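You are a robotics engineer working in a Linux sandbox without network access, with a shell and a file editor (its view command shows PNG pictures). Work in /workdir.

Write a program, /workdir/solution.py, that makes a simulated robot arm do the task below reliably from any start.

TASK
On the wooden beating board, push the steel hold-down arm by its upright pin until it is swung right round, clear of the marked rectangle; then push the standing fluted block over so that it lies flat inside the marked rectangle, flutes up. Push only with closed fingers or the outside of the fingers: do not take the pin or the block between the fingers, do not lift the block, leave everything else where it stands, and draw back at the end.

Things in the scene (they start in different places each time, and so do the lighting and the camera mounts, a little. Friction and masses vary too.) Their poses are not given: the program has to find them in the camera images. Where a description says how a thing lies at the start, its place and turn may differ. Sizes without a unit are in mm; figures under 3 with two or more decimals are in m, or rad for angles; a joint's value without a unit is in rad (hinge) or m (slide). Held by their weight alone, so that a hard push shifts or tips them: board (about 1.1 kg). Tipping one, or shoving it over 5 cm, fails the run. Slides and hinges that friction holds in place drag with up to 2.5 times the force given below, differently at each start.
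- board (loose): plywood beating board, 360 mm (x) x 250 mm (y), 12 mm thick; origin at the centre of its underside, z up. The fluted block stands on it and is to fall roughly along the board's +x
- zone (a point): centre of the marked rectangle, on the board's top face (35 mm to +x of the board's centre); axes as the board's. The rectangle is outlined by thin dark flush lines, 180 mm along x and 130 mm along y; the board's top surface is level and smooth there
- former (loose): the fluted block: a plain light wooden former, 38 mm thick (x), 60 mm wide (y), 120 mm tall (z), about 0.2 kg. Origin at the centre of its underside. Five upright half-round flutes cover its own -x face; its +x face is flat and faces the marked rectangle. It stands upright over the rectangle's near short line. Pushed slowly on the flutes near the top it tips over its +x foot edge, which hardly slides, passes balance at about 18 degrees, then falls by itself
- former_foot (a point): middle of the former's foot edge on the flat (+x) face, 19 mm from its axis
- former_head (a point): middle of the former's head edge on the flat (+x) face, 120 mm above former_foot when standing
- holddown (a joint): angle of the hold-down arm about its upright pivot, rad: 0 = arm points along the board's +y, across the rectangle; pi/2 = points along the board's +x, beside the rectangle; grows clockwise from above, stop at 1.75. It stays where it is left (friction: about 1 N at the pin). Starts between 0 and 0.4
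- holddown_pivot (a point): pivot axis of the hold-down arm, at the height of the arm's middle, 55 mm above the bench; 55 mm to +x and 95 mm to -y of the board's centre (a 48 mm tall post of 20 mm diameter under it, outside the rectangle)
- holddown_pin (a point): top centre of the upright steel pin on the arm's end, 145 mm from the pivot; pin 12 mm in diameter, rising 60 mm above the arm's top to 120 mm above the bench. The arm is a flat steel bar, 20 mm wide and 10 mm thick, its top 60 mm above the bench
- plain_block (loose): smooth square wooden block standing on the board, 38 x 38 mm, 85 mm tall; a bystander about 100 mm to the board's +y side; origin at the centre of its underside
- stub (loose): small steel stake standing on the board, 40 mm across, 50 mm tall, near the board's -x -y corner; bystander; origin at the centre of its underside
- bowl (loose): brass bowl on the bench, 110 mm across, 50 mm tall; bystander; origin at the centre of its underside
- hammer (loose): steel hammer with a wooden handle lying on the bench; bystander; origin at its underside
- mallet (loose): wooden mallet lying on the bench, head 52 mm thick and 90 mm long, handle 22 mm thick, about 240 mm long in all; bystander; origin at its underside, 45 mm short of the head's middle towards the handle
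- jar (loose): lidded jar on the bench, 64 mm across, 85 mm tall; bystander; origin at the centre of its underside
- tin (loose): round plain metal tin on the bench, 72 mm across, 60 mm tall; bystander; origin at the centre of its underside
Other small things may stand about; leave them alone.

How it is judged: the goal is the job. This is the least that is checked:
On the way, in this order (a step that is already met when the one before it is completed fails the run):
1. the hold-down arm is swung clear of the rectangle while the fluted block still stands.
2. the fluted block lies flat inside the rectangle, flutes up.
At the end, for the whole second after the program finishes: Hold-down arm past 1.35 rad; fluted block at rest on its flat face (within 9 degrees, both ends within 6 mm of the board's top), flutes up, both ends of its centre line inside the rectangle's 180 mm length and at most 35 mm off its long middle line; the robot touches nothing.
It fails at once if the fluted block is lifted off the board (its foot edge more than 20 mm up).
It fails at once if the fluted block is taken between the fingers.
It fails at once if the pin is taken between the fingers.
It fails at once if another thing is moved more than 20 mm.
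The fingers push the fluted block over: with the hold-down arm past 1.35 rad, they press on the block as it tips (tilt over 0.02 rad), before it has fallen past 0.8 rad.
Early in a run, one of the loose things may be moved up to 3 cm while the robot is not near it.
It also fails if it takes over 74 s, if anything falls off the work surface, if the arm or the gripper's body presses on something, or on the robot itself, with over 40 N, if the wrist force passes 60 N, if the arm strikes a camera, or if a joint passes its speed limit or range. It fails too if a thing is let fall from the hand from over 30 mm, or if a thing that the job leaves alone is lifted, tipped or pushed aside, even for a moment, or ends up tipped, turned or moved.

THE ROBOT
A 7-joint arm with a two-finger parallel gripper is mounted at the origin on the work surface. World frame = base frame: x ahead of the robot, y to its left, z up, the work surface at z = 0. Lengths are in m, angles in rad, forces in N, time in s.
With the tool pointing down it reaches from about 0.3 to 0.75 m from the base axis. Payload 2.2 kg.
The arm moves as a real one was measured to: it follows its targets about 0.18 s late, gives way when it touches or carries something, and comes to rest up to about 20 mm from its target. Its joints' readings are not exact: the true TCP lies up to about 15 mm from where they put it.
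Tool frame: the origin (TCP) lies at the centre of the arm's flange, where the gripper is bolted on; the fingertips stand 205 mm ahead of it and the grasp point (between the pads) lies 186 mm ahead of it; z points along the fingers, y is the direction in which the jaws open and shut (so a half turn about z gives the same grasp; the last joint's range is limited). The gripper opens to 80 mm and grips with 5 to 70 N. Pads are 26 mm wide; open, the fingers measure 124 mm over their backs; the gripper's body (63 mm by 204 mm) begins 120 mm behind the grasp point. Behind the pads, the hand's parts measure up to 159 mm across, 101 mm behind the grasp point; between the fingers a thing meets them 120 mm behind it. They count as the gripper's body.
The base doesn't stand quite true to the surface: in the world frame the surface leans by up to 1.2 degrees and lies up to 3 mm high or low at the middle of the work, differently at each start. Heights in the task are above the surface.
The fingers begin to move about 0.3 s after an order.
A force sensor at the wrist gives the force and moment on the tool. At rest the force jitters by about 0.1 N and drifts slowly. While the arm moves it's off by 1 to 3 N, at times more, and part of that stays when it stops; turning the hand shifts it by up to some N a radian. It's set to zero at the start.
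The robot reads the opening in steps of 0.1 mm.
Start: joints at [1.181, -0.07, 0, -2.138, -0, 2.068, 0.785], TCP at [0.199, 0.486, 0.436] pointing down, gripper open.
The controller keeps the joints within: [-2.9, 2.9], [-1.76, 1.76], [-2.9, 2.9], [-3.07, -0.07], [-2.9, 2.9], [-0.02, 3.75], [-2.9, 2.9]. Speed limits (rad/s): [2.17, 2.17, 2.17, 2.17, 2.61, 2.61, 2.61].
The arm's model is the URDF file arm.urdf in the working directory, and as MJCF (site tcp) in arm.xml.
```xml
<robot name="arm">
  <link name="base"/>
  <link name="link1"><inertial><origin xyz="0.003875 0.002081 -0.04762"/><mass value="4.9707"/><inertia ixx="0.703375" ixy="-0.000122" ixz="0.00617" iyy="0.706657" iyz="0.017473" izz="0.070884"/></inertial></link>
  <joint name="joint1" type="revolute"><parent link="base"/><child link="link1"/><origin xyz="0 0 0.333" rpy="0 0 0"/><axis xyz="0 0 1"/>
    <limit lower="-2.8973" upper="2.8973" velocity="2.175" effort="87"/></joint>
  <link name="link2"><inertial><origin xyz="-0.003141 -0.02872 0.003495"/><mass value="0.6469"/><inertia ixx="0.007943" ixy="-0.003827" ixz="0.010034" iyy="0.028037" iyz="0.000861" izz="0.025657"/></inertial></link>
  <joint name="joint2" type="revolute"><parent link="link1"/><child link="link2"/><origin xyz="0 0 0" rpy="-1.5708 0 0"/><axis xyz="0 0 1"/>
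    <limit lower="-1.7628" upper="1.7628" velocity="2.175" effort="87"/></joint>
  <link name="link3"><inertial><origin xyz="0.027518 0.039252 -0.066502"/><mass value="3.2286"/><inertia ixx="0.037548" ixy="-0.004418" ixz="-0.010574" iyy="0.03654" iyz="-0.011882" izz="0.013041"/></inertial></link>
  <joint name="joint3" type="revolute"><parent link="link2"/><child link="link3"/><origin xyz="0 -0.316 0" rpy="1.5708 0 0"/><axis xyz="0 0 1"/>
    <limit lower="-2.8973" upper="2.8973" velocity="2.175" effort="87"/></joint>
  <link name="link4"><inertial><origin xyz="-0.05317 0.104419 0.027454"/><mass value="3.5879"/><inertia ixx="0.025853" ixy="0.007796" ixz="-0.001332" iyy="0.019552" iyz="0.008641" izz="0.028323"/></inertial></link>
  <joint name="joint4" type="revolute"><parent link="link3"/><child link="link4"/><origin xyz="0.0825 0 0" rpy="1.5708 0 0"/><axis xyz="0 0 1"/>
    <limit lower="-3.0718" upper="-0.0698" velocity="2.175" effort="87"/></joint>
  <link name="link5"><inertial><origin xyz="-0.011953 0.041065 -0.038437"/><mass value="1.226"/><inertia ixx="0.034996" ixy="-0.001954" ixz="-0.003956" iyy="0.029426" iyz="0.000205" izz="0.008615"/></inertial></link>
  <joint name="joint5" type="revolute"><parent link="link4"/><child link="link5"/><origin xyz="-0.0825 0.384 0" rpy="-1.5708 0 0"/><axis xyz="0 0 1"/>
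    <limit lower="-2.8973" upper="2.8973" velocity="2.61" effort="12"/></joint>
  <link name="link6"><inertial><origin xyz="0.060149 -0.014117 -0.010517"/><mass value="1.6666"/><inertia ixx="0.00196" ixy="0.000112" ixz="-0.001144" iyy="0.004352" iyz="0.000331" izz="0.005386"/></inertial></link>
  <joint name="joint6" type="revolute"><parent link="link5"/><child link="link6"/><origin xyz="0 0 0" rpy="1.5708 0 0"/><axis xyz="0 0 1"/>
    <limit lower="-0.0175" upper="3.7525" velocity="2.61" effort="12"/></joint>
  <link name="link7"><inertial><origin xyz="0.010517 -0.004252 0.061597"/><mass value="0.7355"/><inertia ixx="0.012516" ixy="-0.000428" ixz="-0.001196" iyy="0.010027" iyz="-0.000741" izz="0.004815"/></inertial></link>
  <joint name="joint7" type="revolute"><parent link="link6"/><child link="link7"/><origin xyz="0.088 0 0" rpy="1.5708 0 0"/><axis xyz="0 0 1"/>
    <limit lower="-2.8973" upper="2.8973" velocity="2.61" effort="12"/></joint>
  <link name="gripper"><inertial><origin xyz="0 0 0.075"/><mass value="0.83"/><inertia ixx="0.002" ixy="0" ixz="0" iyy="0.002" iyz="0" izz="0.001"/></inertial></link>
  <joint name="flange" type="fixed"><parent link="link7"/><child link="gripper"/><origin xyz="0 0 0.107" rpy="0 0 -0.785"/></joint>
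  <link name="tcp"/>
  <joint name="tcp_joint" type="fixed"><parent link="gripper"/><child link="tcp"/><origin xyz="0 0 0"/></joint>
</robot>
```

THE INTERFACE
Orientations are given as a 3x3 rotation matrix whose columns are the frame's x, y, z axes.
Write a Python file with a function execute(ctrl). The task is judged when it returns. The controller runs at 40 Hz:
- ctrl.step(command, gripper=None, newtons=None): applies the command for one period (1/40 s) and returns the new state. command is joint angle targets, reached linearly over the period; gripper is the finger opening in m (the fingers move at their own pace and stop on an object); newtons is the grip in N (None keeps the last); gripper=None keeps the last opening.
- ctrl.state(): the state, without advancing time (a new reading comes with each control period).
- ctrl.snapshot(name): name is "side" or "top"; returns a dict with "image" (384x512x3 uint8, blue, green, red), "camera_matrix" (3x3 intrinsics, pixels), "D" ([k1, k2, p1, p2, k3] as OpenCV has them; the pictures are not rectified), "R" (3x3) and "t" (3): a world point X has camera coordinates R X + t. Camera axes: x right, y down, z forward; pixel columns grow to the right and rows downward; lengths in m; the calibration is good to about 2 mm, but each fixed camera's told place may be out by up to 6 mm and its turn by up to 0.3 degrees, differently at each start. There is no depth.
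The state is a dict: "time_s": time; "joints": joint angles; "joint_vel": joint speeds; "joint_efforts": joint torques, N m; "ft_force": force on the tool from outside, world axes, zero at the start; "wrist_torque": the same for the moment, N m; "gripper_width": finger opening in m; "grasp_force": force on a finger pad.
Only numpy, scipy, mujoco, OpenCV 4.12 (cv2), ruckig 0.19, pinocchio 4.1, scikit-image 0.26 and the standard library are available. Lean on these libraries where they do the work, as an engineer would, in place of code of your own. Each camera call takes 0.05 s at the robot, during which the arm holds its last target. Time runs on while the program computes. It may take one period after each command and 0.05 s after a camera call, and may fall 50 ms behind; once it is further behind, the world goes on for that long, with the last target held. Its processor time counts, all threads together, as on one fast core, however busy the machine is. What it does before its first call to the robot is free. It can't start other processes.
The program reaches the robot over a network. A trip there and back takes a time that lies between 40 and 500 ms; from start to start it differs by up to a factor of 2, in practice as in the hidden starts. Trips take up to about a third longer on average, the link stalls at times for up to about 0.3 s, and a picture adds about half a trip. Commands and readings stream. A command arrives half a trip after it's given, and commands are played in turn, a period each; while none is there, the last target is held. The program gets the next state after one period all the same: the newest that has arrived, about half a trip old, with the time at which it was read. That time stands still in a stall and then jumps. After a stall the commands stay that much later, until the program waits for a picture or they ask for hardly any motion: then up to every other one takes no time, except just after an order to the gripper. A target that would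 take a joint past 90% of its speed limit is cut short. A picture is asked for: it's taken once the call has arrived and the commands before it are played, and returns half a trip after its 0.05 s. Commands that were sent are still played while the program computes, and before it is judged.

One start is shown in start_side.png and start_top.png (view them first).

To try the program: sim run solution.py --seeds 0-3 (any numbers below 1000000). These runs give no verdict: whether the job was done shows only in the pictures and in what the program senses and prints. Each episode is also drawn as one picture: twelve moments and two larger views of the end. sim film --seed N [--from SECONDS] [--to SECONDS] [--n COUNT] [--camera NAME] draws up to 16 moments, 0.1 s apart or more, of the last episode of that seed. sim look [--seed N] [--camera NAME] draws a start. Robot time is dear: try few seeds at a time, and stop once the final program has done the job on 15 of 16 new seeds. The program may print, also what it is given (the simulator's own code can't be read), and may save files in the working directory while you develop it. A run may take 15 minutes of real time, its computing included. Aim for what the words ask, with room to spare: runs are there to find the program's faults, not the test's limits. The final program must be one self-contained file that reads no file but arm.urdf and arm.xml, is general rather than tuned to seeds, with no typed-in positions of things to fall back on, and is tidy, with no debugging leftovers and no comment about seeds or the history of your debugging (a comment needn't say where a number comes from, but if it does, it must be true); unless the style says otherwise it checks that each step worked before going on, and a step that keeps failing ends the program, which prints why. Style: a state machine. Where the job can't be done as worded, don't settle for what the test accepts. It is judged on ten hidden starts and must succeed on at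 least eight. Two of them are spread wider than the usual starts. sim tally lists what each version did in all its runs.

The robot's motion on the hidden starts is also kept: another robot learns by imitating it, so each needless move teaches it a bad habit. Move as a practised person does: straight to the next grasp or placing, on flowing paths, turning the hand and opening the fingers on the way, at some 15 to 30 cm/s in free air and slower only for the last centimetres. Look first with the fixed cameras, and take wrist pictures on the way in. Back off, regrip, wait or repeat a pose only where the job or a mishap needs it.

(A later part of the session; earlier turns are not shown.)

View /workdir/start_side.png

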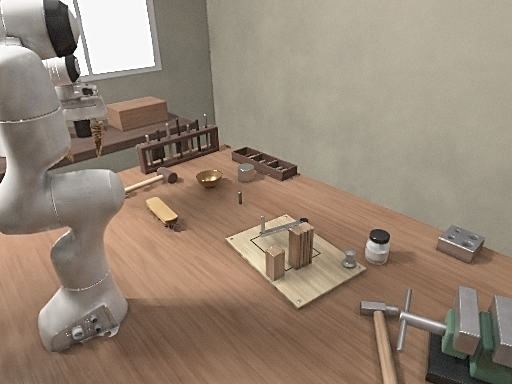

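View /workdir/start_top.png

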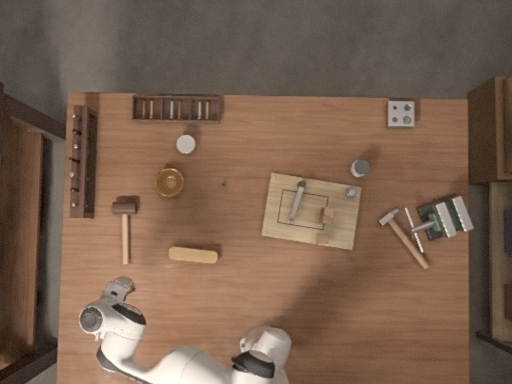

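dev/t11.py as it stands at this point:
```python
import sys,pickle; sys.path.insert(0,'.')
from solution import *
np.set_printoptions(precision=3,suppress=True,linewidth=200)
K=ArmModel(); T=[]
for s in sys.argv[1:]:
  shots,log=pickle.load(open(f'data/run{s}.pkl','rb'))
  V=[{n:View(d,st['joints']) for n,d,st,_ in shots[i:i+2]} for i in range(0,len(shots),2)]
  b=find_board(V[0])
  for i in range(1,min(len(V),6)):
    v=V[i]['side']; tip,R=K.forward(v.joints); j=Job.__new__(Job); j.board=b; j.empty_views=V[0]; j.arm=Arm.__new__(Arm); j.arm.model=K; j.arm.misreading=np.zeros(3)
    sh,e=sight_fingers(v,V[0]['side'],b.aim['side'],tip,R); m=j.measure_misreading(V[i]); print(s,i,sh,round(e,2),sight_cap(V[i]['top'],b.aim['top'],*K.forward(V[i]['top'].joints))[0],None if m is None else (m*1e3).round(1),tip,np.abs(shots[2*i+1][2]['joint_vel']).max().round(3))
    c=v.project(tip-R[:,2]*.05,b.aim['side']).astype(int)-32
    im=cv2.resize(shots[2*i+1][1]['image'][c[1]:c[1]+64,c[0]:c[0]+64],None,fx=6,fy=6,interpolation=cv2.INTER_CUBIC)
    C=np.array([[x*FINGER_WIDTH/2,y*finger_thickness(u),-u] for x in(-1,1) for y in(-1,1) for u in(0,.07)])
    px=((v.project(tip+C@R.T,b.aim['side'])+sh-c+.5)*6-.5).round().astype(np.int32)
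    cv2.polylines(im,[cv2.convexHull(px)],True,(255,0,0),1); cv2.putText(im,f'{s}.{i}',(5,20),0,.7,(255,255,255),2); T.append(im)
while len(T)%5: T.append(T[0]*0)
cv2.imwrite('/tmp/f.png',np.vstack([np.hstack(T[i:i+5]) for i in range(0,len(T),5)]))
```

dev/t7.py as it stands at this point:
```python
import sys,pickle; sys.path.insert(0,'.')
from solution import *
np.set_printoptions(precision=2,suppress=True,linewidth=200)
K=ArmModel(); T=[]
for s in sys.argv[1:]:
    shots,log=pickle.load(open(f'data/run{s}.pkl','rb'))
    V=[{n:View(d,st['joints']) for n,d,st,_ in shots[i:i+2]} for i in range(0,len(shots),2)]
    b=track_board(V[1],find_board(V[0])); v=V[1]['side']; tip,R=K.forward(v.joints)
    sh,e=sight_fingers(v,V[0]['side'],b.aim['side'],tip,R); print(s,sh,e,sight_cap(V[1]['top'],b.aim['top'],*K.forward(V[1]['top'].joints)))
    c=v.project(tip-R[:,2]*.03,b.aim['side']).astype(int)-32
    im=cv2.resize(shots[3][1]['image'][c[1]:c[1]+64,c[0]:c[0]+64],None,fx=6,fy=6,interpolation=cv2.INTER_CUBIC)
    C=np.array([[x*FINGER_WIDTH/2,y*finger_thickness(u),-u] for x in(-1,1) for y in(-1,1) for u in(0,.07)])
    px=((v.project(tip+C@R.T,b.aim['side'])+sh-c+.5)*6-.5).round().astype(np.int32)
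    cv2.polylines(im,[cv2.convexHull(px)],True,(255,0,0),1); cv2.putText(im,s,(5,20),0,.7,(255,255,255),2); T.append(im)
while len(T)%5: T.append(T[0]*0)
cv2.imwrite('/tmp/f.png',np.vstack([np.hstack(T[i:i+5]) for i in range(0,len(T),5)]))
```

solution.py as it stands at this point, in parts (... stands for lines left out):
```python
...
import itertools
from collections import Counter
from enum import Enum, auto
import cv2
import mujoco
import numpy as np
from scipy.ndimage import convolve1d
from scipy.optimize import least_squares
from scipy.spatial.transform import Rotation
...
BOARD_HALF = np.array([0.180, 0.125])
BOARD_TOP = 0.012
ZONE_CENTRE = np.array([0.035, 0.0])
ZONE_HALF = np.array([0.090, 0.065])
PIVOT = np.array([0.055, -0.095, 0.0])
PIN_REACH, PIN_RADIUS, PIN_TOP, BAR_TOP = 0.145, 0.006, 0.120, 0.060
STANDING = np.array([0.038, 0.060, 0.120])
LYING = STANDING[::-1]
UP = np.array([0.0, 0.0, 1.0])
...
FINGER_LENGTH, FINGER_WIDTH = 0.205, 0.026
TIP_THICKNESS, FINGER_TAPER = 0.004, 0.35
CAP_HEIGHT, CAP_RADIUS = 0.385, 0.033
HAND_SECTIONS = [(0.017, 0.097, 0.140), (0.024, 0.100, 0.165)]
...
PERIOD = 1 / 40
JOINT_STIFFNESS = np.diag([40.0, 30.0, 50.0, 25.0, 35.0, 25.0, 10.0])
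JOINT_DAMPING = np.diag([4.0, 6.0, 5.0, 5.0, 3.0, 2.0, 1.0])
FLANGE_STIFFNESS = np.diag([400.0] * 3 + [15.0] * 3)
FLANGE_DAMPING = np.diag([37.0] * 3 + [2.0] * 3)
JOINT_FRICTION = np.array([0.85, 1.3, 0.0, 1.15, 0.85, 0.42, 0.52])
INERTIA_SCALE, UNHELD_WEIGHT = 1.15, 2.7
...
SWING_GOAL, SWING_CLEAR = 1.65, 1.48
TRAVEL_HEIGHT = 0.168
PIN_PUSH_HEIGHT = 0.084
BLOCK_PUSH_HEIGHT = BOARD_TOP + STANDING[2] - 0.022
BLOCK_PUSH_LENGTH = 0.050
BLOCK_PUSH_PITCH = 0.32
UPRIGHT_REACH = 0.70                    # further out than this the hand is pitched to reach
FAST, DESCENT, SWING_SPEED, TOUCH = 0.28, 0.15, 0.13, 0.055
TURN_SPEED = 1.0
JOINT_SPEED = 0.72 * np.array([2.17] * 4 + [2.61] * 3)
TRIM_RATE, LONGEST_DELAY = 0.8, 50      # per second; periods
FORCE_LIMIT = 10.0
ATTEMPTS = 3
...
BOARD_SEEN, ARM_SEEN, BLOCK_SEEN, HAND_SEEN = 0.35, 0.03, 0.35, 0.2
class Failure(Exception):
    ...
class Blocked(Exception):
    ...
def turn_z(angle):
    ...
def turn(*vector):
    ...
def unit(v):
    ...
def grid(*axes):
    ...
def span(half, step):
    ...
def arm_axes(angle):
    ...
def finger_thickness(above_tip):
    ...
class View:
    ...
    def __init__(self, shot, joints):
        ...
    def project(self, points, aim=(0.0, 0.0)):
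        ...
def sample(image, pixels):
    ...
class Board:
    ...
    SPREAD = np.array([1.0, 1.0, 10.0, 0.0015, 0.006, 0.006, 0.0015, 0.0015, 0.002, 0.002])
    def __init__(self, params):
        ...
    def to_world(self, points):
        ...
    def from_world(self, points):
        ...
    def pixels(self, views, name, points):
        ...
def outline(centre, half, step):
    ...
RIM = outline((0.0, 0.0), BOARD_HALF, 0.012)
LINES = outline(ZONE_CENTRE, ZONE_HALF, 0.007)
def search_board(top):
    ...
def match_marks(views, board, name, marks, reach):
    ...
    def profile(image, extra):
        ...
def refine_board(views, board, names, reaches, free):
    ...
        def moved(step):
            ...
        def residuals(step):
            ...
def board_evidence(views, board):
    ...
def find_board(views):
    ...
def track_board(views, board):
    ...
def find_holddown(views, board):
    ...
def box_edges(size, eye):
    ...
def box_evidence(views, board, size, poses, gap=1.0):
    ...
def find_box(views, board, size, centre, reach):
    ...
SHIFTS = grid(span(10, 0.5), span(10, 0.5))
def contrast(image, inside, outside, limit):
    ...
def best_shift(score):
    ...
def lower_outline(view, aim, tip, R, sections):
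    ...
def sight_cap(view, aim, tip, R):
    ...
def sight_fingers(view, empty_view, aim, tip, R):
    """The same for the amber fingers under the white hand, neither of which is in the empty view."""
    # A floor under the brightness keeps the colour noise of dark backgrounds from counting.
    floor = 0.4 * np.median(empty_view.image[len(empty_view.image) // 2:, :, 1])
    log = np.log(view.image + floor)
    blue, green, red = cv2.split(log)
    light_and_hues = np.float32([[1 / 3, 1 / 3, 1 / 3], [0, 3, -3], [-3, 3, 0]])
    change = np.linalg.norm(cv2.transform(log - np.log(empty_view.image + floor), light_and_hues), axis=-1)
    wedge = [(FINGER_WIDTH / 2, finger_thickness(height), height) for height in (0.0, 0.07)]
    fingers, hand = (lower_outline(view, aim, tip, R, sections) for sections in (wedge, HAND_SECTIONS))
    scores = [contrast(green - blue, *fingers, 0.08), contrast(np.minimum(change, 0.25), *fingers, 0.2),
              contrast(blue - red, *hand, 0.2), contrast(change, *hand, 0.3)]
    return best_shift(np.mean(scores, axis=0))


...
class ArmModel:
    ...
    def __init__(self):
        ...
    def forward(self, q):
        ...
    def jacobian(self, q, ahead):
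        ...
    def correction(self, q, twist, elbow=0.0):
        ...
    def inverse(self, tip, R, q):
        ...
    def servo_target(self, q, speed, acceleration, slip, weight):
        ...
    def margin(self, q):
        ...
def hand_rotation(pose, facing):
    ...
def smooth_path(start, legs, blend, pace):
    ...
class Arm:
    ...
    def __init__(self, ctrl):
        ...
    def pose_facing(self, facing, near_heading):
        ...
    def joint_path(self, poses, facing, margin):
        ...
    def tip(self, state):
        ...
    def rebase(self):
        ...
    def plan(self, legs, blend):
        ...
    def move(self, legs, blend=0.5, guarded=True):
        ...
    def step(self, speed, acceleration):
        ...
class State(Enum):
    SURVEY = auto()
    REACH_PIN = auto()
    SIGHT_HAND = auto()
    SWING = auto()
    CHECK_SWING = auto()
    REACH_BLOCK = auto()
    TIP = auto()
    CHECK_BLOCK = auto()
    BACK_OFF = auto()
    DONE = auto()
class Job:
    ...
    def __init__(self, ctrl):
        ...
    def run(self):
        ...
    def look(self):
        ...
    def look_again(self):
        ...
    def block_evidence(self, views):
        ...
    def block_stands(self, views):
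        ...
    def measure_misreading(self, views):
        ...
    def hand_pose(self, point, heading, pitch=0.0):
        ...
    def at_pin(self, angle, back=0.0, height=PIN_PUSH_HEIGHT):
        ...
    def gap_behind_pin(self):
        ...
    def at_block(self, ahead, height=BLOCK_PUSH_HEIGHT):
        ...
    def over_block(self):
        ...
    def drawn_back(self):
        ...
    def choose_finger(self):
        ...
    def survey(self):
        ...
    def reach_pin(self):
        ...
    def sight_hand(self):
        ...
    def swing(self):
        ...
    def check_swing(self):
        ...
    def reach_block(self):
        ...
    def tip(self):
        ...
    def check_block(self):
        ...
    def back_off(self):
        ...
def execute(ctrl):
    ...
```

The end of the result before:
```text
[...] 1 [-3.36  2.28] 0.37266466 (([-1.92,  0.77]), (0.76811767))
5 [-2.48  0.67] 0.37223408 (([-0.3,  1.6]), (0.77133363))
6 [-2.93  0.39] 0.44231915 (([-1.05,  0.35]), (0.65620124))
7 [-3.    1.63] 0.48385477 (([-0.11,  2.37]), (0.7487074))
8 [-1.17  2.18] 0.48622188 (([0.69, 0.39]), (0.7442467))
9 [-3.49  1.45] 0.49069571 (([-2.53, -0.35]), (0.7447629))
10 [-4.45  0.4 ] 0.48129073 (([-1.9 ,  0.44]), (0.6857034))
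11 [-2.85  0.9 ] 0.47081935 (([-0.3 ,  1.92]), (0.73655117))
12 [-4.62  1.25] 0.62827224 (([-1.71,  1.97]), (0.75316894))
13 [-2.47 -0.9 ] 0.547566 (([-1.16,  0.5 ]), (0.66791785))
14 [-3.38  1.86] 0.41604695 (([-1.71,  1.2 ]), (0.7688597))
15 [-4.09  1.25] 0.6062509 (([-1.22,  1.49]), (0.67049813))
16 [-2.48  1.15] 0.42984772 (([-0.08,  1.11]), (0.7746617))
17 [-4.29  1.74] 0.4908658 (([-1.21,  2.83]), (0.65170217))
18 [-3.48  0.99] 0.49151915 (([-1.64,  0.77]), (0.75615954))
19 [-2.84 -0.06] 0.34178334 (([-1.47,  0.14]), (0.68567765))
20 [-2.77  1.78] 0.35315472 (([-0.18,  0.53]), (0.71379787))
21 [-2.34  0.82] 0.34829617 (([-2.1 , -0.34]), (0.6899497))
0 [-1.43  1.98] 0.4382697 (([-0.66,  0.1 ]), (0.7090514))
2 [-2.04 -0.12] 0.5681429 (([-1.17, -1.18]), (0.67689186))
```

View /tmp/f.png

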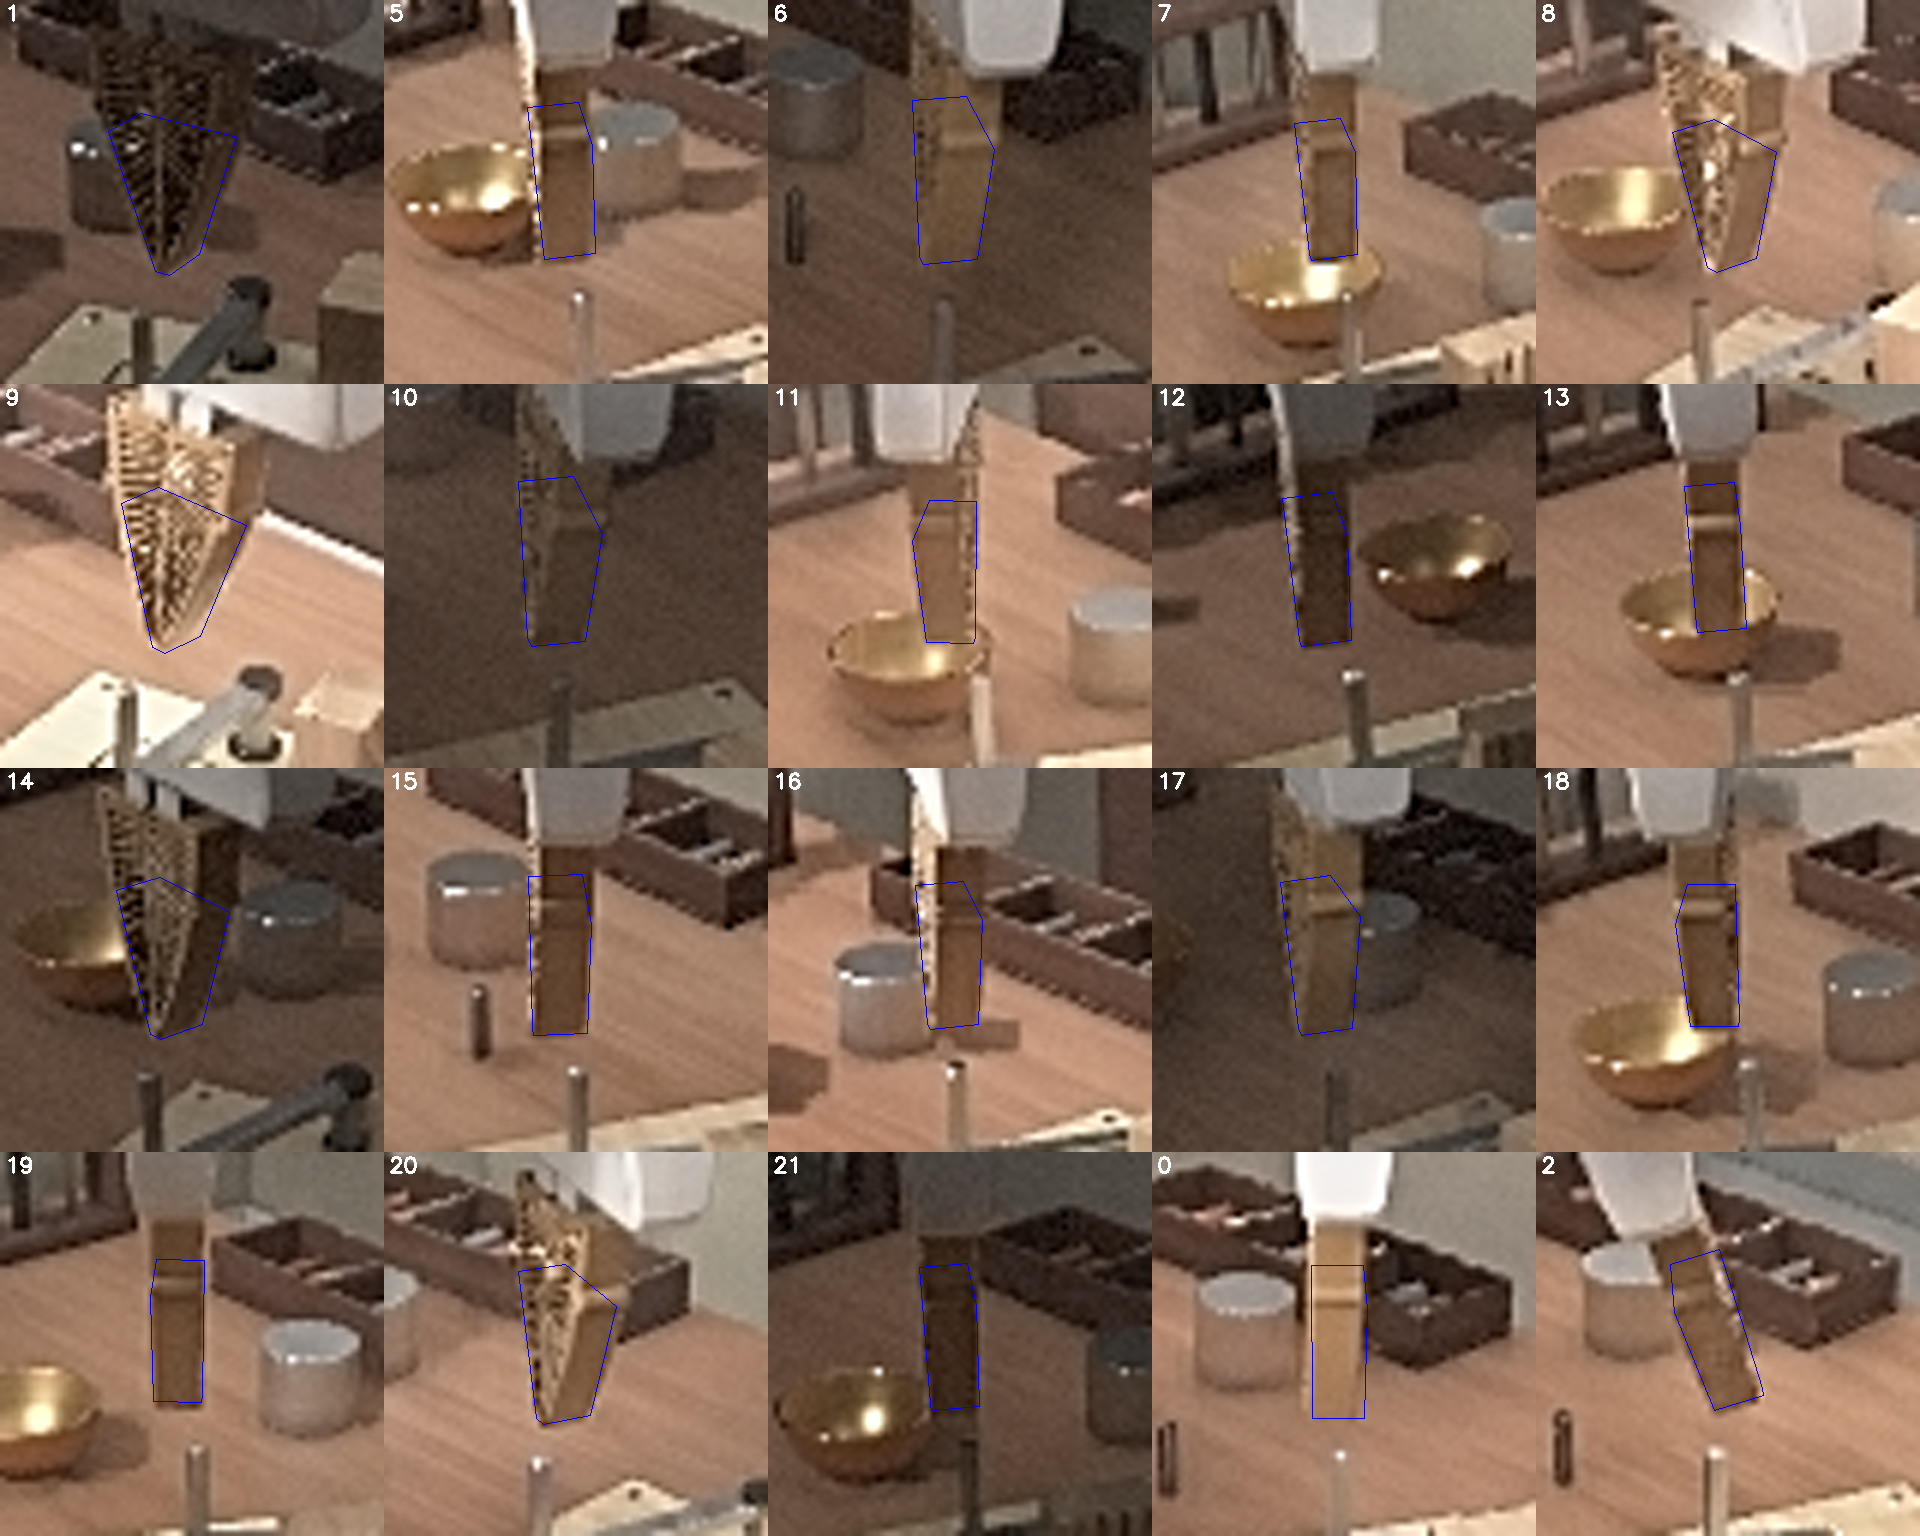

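```bash
cd /workdir; sed -i 's/contrast(np.minimum(change, 0.25), \*fingers, 0.2)/contrast(change, *fingers, 0.2)/' solution.py; python dev/t11.py 0 1 2 11 5 6 12 13 | cut -c1-68; python dev/t7.py $(seq 7 21) | cut -c1-30 | paste - - -; sed -n '1,62p;/^class Arm:/,$p' solution.py; awk 'length>120' solution.py
```

```text
0 1 [-1.545  1.907] 0.5 [-0.656  0.101] [-2.4  3.3 -6.5] [ 0.539 -0.
0 2 [-2.084  2.067] 0.51 [-1.727 -0.131] [-1.8  4.9 -7.5] [ 0.532 -0
0 3 [-5.221  1.685] 0.38 [-0.383  0.195] [-9.9  9.9 -5.8] [0.612 0.0
0 4 [-2.075  2.002] 0.41 [-1.378 -0.111] [-2.1  4.4 -6.9] [ 0.54  -0
0 5 [-2.317  1.774] 0.48 [-0.566 -1.013] [-2.3  4.8 -5.7] [ 0.434 -0
1 1 [-3.368  2.157] 0.42 [-1.916  0.767] [-5.7  7.6 -7.4] [ 0.503 -0
1 2 [-3.645  1.295] 0.42 [-2.762  0.716] [-4.3  9.3 -5.6] [ 0.615 -0
1 3 [-3.794  2.096] 0.36 [-2.13   0.066] [-4.8  8.7 -7.1] [ 0.486 -0
2 1 [-2.101 -0.12 ] 0.61 [-1.174 -1.178] [-0.8  6.8 -1.7] [ 0.543 -0
2 2 [-2.81  -0.275] 0.46 [-1.37  -0.922] [-1.6  7.5 -1.4] [ 0.537 -0
2 3 [-2.692 -0.127] 0.54 [-0.968 -2.544] [-0.2  7.9 -2.2] [ 0.424 -0
11 1 [-2.839  0.859] 0.49 [-0.304  1.922] [-8.2  3.1 -1.6] [0.468 0.
11 2 [-2.774  0.311] 0.42 [-0.799  1.229] [-6.1  4.4 -0.6] [ 0.456 -
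11 3 [-2.987  1.035] 0.49 [0.003 1.908] [-9.2  3.5 -2.5] [0.588 0.19
11 4 [-2.954 -0.287] 0.43 [-0.849  1.309] [-6.4  4.9  1.2] [ 0.459 -
11 5 [-2.556  0.655] 0.51 [-0.291  0.894] [-5.6  3.  -1.2] [ 0.349 -
5 1 [-2.642  0.756] 0.38 [-0.304  1.601] [-7.   3.2 -0.9] [0.451 0.0
5 2 [-3.258  0.798] 0.5 [-1.254  1.557] [-6.6  5.5 -1.7] [ 0.483 -0.
5 3 [-2.689  1.383] 0.43 [-0.607  0.721] [-5.3  3.9 -3.2] [ 0.37  -0
6 1 [-2.945  0.371] 0.44 [-1.051  0.345] [-4.7  5.9 -1.9] [ 0.482 -0
6 2 [-2.522  1.115] 0.39 [-0.964 -1.078] [-1.4  5.5 -5.2] [ 0.523 -0
6 3 [-3.749  0.173] 0.42 [-0.757 -0.7  ] [-4.2  7.2 -1.9] [ 0.417 -0
12 1 [-4.593  1.157] 0.69 [-1.706  1.97 ] [-10.5   7.9  -3. ] [0.38 
12 2 [-4.687  0.534] 0.46 [-2.556  1.945] [-8.9  9.5 -1.9] [ 0.429 -
12 3 [-4.328  1.417] 0.49 [-2.137  1.046] [-7.6  8.3 -4.5] [0.341 0.
13 1 [-2.382 -1.003] 0.59 [-1.164  0.503] [-4.1  5.3  3.1] [0.435 0.
13 2 [-2.637  0.207] 0.58 [-1.788  0.428] [-3.7  6.5 -1.8] [ 0.456 -
13 3 [-6.868 -2.117] 0.3 [-1.173 -0.447] [-10.1  12.2   5.5] [ 0.34 
7 [-2.94  1.74] 0.558905 (arra	8 [-1.16  2.14] 0.5141784 (arr	9 [-3.77  1.44] 0.521363 (arra
10 [-4.48  0.39] 0.4828675 (ar	11 [-2.84  0.86] 0.48987845 (a	12 [-4.59  1.16] 0.6904057 (ar
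13 [-2.38 -1.  ] 0.5861104 (ar	14 [-3.5   1.51] 0.43783844 (a	15 [-4.03  1.21] 0.6513122 (ar
16 [-2.51  0.73] 0.47368407 (a	17 [-4.32  1.52] 0.53520787 (a	18 [-3.54  0.94] 0.5704584 (ar
19 [-2.91  0.05] 0.39506835 (a	20 [-2.77  1.77] 0.40589058 (a	21 [-2.34  0.77] 0.40810758 (a
"""Swing the hold-down arm clear by its pin, then push the fluted block over into the rectangle.

Both pushes are made with the back of the closed fingers. The board, the hold-down arm and the
block are found by fitting their known shapes to the two fixed cameras' pictures. The hand is
sighted in the same pictures, which takes out the error of the joint readings.
"""
import itertools
from collections import Counter
from enum import Enum, auto

import cv2
import mujoco
import numpy as np
from scipy.ndimage import convolve1d
from scipy.optimize import least_squares
from scipy.spatial.transform import Rotation

cv2.setNumThreads(1)

# The scene in the board's frame (origin at the centre of its underside). Units: m, rad, s, N.
BOARD_HALF = np.array([0.180, 0.125])
BOARD_TOP = 0.012
ZONE_CENTRE = np.array([0.035, 0.0])
ZONE_HALF = np.array([0.090, 0.065])
PIVOT = np.array([0.055, -0.095, 0.0])
PIN_REACH, PIN_RADIUS, PIN_TOP, BAR_TOP = 0.145, 0.006, 0.120, 0.060
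STANDING = np.array([0.038, 0.060, 0.120])
LYING = STANDING[::-1]
UP = np.array([0.0, 0.0, 1.0])

# The hand: the closed fingers make a wedge under its white body; a black cap sits on the wrist's axis.
FINGER_LENGTH, FINGER_WIDTH = 0.205, 0.026
TIP_THICKNESS, FINGER_TAPER = 0.004, 0.35
CAP_HEIGHT, CAP_RADIUS = 0.385, 0.033
HAND_SECTIONS = [(0.017, 0.097, 0.140), (0.024, 0.100, 0.165)]

# The arm's servo as fitted to logged motion: springs and dampers at the joints and at the flange
# work against joint friction, inertia and a little weight that the servo does not make up for.
PERIOD = 1 / 40
JOINT_STIFFNESS = np.diag([40.0, 30.0, 50.0, 25.0, 35.0, 25.0, 10.0])
JOINT_DAMPING = np.diag([4.0, 6.0, 5.0, 5.0, 3.0, 2.0, 1.0])
FLANGE_STIFFNESS = np.diag([400.0] * 3 + [15.0] * 3)
FLANGE_DAMPING = np.diag([37.0] * 3 + [2.0] * 3)
JOINT_FRICTION = np.array([0.85, 1.3, 0.0, 1.15, 0.85, 0.42, 0.52])
INERTIA_SCALE, UNHELD_WEIGHT = 1.15, 2.7

# The job.
SWING_GOAL, SWING_CLEAR = 1.65, 1.48
TRAVEL_HEIGHT = 0.168
PIN_PUSH_HEIGHT = 0.084
BLOCK_PUSH_HEIGHT = BOARD_TOP + STANDING[2] - 0.022
BLOCK_PUSH_LENGTH = 0.050
BLOCK_PUSH_PITCH = 0.32
UPRIGHT_REACH = 0.70                    # further out than this the hand is pitched to reach
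FAST, DESCENT, SWING_SPEED, TOUCH = 0.28, 0.15, 0.13, 0.055
TURN_SPEED = 1.0
JOINT_SPEED = 0.72 * np.array([2.17] * 4 + [2.61] * 3)
TRIM_RATE, LONGEST_DELAY = 0.8, 50      # per second; periods
FORCE_LIMIT = 10.0
ATTEMPTS = 3

# The least evidence on which a thing counts as seen.
class Arm:
    """Plays fingertip paths, making up for the servo's give and for the joints' reading errors."""

    def __init__(self, ctrl):
        self.ctrl = ctrl
        self.model = ArmModel()
        self.q = np.array(ctrl.state()["joints"])
        self.facing = None
        self.pose = None                # where the fingertips should be now
        self.misreading = np.zeros(3)   # fingertips as the cameras see them, less as the joints put them
        self.trim = np.zeros(3)         # added to the pose so that the fingertips really get there
        self.slip = np.zeros(7)         # the way each joint last moved, -1 to 1
        self.weight = 0.0               # how much of UNHELD_WEIGHT is made up for so far

    def pose_facing(self, facing, near_heading):
        """The present upright hand as a pose, were this finger to do the pushing."""
        tip, R = self.model.forward(self.q)
        heading = np.arctan2(facing * R[1, 1], facing * R[0, 1])
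        return np.r_[tip, near_heading + (heading - near_heading + np.pi) % (2 * np.pi) - np.pi, 0.0]

    def joint_path(self, poses, facing, margin):
        """Joints for each pose in turn; None if one is out of reach or within `margin` of a limit."""
        path = [self.q]
        for pose in poses:
            path.append(self.model.inverse(pose[:3] + self.trim, hand_rotation(pose, facing), path[-1]))
            if path[-1] is None or self.model.margin(path[-1]) < margin:
                return None
        return np.array(path[1:])

    def tip(self, state):
        return self.model.forward(state["joints"])[0] + self.misreading

    def rebase(self):
        """At rest: start the next path from where the fingertips really are, with no jump in the target."""
        miss = self.pose[:3] - self.tip(self.ctrl.state())
        self.trim += miss
        self.pose = self.pose - np.r_[miss, 0.0, 0.0]

    def plan(self, legs, blend):
        """Poses, joints and joint speeds along the legs, slowed down until no joint is hurried."""
        pace = 1.0
        while True:
            poses = smooth_path(self.pose, legs, blend, pace)
            joints = self.joint_path(poses, self.facing, 0.02)
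            if joints is None or pace < 0.3:
                raise Failure("the path leaves the arm's reach")
            speeds = np.gradient(joints, PERIOD, axis=0)
            hurry = np.max(np.abs(speeds) / JOINT_SPEED)
            if hurry <= 1.0:
                return poses, joints, speeds
            pace *= 0.95 / hurry

    def move(self, legs, blend=0.5, guarded=True):
        poses, joints, speeds = self.plan(legs, blend)
        accelerations = np.gradient(speeds, PERIOD, axis=0)
        tip_speeds = np.linalg.norm(np.gradient(poses[:, :3], PERIOD, axis=0), axis=1)
        planned_trim = self.trim.copy()
        rest_force = np.array(self.ctrl.state()["ft_force"])
        for k, pose in enumerate(poses):
            self.pose = pose
            self.q = joints[k] + self.model.correction(joints[k], np.r_[self.trim - planned_trim, np.zeros(3)])
            state = self.step(speeds[k], accelerations[k])
            # Readings come late, so they are compared with the nearest of the recent poses.
            first = max(0, k - LONGEST_DELAY)
            misses = poses[first:k + 1, :3] - self.tip(state)
            nearest = np.linalg.norm(misses, axis=1).argmin()
            if 0.02 < tip_speeds[first + nearest] < 1.1 * DESCENT:
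                self.trim += TRIM_RATE * PERIOD * np.clip(misses[nearest], -0.01, 0.01)
            if guarded and np.linalg.norm(state["ft_force"] - rest_force) > FORCE_LIMIT:
                raise Blocked(poses[first + nearest])

    def step(self, speed, acceleration):
        self.slip = np.clip(self.slip + speed * PERIOD / 0.004, -1.0, 1.0)
        self.weight = min(self.weight + 2 * PERIOD * UNHELD_WEIGHT, UNHELD_WEIGHT)
        target = self.model.servo_target(self.q, speed, acceleration, self.slip, self.weight)
        low, high = self.model.mj.jnt_range.T
        return self.ctrl.step(np.clip(target, low + 0.02, high - 0.02), gripper=0.0, newtons=15.0)


# ---------------------------------------------------------------------------------- the job

class State(Enum):
    SURVEY = auto()
    REACH_PIN = auto()
    SIGHT_HAND = auto()
    SWING = auto()
    CHECK_SWING = auto()
    REACH_BLOCK = auto()
    TIP = auto()
    CHECK_BLOCK = auto()
    BACK_OFF = auto()
    DONE = auto()


class Job:
    """The state machine: each state's method does one step and returns the next state."""

    def __init__(self, ctrl):
        self.ctrl = ctrl
        self.arm = Arm(ctrl)
        self.tries = Counter()
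        self.empty_views = self.board = None
        self.angle = None       # of the hold-down arm
        self.block = None       # x, y, yaw of the standing block on the board
        self.block_seen = None  # the side camera's evidence for it at the start
        self.blocked_at = None

    def run(self):
        state = State.SURVEY
        while state is not State.DONE:
            self.tries[state] += 1
            if self.tries[state] > ATTEMPTS:
                raise Failure(f"step {state.name} did not work in {ATTEMPTS} attempts")
            try:
                state = getattr(self, state.name.lower())()
            except Blocked as blocked:
                print(f"{state.name}: the hand met an obstacle")
                self.blocked_at, state = blocked.args[0], State.BACK_OFF

    # Looking

    def look(self):
        return {name: View(self.ctrl.snapshot(name), self.ctrl.state()["joints"]) for name in ("top", "side")}

    def look_again(self):
        """New pictures, with the board's pose and the hold-down arm's angle brought up to date."""
        views = self.look()
        board = track_board(views, self.board)
        if board_evidence(views, board) > BOARD_SEEN / 2:
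            self.board = board
        angle, evidence = find_holddown(views, self.board)
        if evidence > ARM_SEEN:
            self.angle = angle
        return views

    def block_evidence(self, views):
        """The side camera's evidence that the block stands where it was last seen."""
        nearby = self.block + grid(span(0.004, 0.001), span(0.004, 0.001), span(0.12, 0.04))
        return box_evidence({"side": views["side"]}, self.board, STANDING, nearby).max()

    def block_stands(self, views):
        """Whether the block is seen standing; its pose is brought up to date if it has been moved."""
        pose, evidence = find_box({"side": views["side"]}, self.board, STANDING, self.block[:2], 0.036)
        unmoved = self.block_evidence(views)
        if max(evidence, unmoved) < 0.8 * self.block_seen:
            return False
        if evidence > 1.1 * unmoved:
            self.block = pose
        return True

    def measure_misreading(self, views):
        """Offset of the fingertips from their sightings; the cap is only a loose guide to them."""
        rows, values = [np.eye(3) / 0.012], [self.arm.misreading / 0.012]
        for name, height, spread in (("top", CAP_HEIGHT, 1.5), ("side", 0.0, 0.6)):
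            view, aim = views[name], self.board.aim[name]
            tip, R = self.arm.model.forward(view.joints)
            if name == "top":
                shift, evidence = sight_cap(view, aim, tip, R)
            else:
                shift, evidence = sight_fingers(view, self.empty_views[name], aim, tip, R)
            if evidence < HAND_SEEN:
                return None
            point = tip - height * R[:, 2]
            rows.append((view.project(point + 0.001 * np.eye(3)) - view.project(point)).T / 0.001 / spread)
            values.append(shift / spread)
        return np.linalg.lstsq(np.vstack(rows), np.concatenate(values), rcond=None)[0]

    # Poses of the hand

    def hand_pose(self, point, heading, pitch=0.0):
        return np.r_[self.board.to_world(point), self.board.yaw + heading, pitch]

    def at_pin(self, angle, back=0.0, height=PIN_PUSH_HEIGHT):
        """A finger's back against the pin, or `back` short of it. The hand turns less than the arm does."""
        hand_angle = 0.2 + 0.6 * angle
        pin = PIVOT + PIN_REACH * arm_axes(angle)[0]
        pitch = np.clip(3.0 * (np.linalg.norm(self.board.to_world(pin)[:2]) - UPRIGHT_REACH), 0.0, 0.5)
        overlap = PIN_TOP - PIN_PUSH_HEIGHT
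        behind = PIN_RADIUS + max(TIP_THICKNESS, finger_thickness(overlap) - overlap * np.tan(pitch)) + back
        return self.hand_pose(pin - behind * arm_axes(hand_angle)[1] + height * UP, -hand_angle, pitch)

    def gap_behind_pin(self):
        """How far behind the pin the fingers come down: less where the block leaves little room."""
        pin = PIVOT + PIN_REACH * arm_axes(self.angle)[0]
        room = np.hypot(pin[0] - self.block[0] - STANDING[0] / 2, max(0.0, pin[1] - self.block[1] - STANDING[1] / 2))
        fingers = 2 * finger_thickness(BOARD_TOP + STANDING[2] - PIN_PUSH_HEIGHT)
        return np.clip((room - PIN_RADIUS - fingers) / 2, 0.006, 0.018)

    def at_block(self, ahead, height=BLOCK_PUSH_HEIGHT):
        """The fingertips `ahead` of the standing block's fluted face."""
        x, y, _ = self.block
        point = np.array([x - STANDING[0] / 2 - TIP_THICKNESS + ahead, y, height])
        return self.hand_pose(point, 0.0, BLOCK_PUSH_PITCH)

    def over_block(self):
        return self.at_block(-0.020, TRAVEL_HEIGHT)

    def drawn_back(self):
        """Above the board's side nearest the robot, out of both cameras' sight of the rectangle."""
        pose = self.at_block(0.0, 0.24)
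        distance = np.linalg.norm(pose[:2])
        pose[:2] *= max(distance - 0.12, 0.33) / distance
        pose[4] = 0.0
        return pose

    def choose_finger(self):
        """Push with the finger that keeps the joints in range throughout."""
        poses = [self.at_pin(angle) for angle in np.linspace(self.angle, SWING_GOAL, 5)]
        poses += [self.over_block(), self.at_block(BLOCK_PUSH_LENGTH), self.drawn_back()]
        for margin, facing in itertools.product((0.15, 0.03), (-1, 1)):
            start = self.arm.pose_facing(facing, poses[0][3])
            if self.arm.joint_path([(start + poses[0]) / 2] + poses, facing, margin) is not None:
                self.arm.facing, self.arm.pose = facing, start
                return
        raise Failure("the pin or the block is out of the arm's reach")

    # States

    def survey(self):
        """Find the board, the hold-down arm and the block while the robot is out of the way."""
        views = self.empty_views = self.look()
        self.board = find_board(views)
        self.angle, arm_evidence = find_holddown(views, self.board)
        near_line = ZONE_CENTRE - [ZONE_HALF[0], 0.0]
        self.block, block_evidence = find_box(views, self.board, STANDING, near_line, 0.048)
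        if board_evidence(views, self.board) < BOARD_SEEN or arm_evidence < ARM_SEEN or block_evidence < BLOCK_SEEN:
            print("SURVEY: the board, the hold-down arm or the block is not seen")
            return State.SURVEY
        self.block_seen = self.block_evidence(views)
        self.choose_finger()
        return State.REACH_PIN

    def reach_pin(self):
        self.arm.move([(self.at_pin(self.angle, self.gap_behind_pin(), TRAVEL_HEIGHT), FAST)], blend=0.8)
        return State.SIGHT_HAND

    def sight_hand(self):
        views = self.look_again()
        misreading = self.measure_misreading(views)
        if misreading is None or not self.block_stands(views):
            print("SIGHT_HAND: the hand or the standing block is not seen")
            return State.SIGHT_HAND
        if self.ctrl.state()["gripper_width"] > 0.004:
            raise Failure("the fingers did not close")
        self.arm.misreading = misreading
        self.arm.rebase()
        return State.SWING

    def swing(self):
        """Come down behind the pin, push it round, and go on over the block to its fluted side."""
        gap = self.gap_behind_pin()
        legs = [(self.at_pin(self.angle, gap, PIN_TOP + 0.025), DESCENT), (self.at_pin(self.angle, gap), DESCENT),
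                (self.at_pin(self.angle), TOUCH)]
        for angle in np.linspace(self.angle, SWING_GOAL, 30)[1:]:
            near_an_end = min(angle - self.angle, SWING_GOAL - angle) < 0.06
            legs.append((self.at_pin(angle), TOUCH if near_an_end else SWING_SPEED))
        legs += [(self.at_pin(SWING_GOAL, 0.004, PIN_PUSH_HEIGHT + 0.005), TOUCH),
                 (self.at_pin(SWING_GOAL, 0.025, TRAVEL_HEIGHT - 0.015), FAST), (self.over_block(), FAST)]
        self.arm.move(legs)
        return State.CHECK_SWING

    def check_swing(self):
        views = self.look_again()
        self.arm.rebase()
        if not self.block_stands(views):
            print("CHECK_SWING: the block is not seen standing")
            return State.CHECK_SWING
        if self.angle < SWING_CLEAR:
            print(f"CHECK_SWING: the hold-down arm is only at {self.angle:.2f} rad")
            return State.REACH_PIN
        return State.TIP

    def reach_block(self):
        self.arm.move([(self.over_block(), FAST)], blend=0.6)
        return State.CHECK_SWING

    def tip(self):
        """Come down behind the flutes, push the block slowly past its balance, and draw back."""
        self.arm.move([(self.at_block(-0.020, BOARD_TOP + STANDING[2] + 0.015), DESCENT),
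                       (self.at_block(-0.015), DESCENT), (self.at_block(BLOCK_PUSH_LENGTH), TOUCH),
                       (self.at_block(BLOCK_PUSH_LENGTH, BLOCK_PUSH_HEIGHT + 0.04), DESCENT),
                       (self.drawn_back(), FAST)])
        return State.CHECK_BLOCK

    def check_block(self):
        views = self.look_again()
        self.arm.rebase()
        fallen_centre = self.block[:2] + [(STANDING[0] + STANDING[2]) / 2, 0.0]
        pose, evidence = find_box(views, self.board, LYING, fallen_centre, 0.036)
        if find_box(views, self.board, STANDING, self.block[:2], 0.036)[1] > evidence and self.block_stands(views):
            print("CHECK_BLOCK: the block still stands")
            return State.REACH_BLOCK
        if evidence < BLOCK_SEEN:
            print("CHECK_BLOCK: the block is not seen")
            return State.CHECK_BLOCK
        corners = grid([-0.5, 0.5], [-0.5, 0.5], [0.0]) * LYING @ turn_z(pose[2]).T
        room = np.min(ZONE_HALF - np.abs(corners[:, :2] + pose[:2] - ZONE_CENTRE))
        if room < 0.0:
            raise Failure(f"the block lies {-1000 * room:.0f} mm over the rectangle's line")
        print(f"Done: hold-down arm at {self.angle:.2f} rad, block lying {1000 * room:.0f} mm inside the lines")
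        return State.DONE

    def back_off(self):
        """Take the pressure off, rise clear, and take up the unfinished push again."""
        above = self.blocked_at.copy()
        above[2] = max(above[2], self.board.origin[2] + TRAVEL_HEIGHT)
        self.arm.move([(self.blocked_at, DESCENT), (above, DESCENT)], guarded=False)
        return State.REACH_BLOCK if self.tries[State.SWING] else State.REACH_PIN


def execute(ctrl):
    try:
        Job(ctrl).run()
    except Failure as failure:
        print(f"Stopped: {failure}")
```

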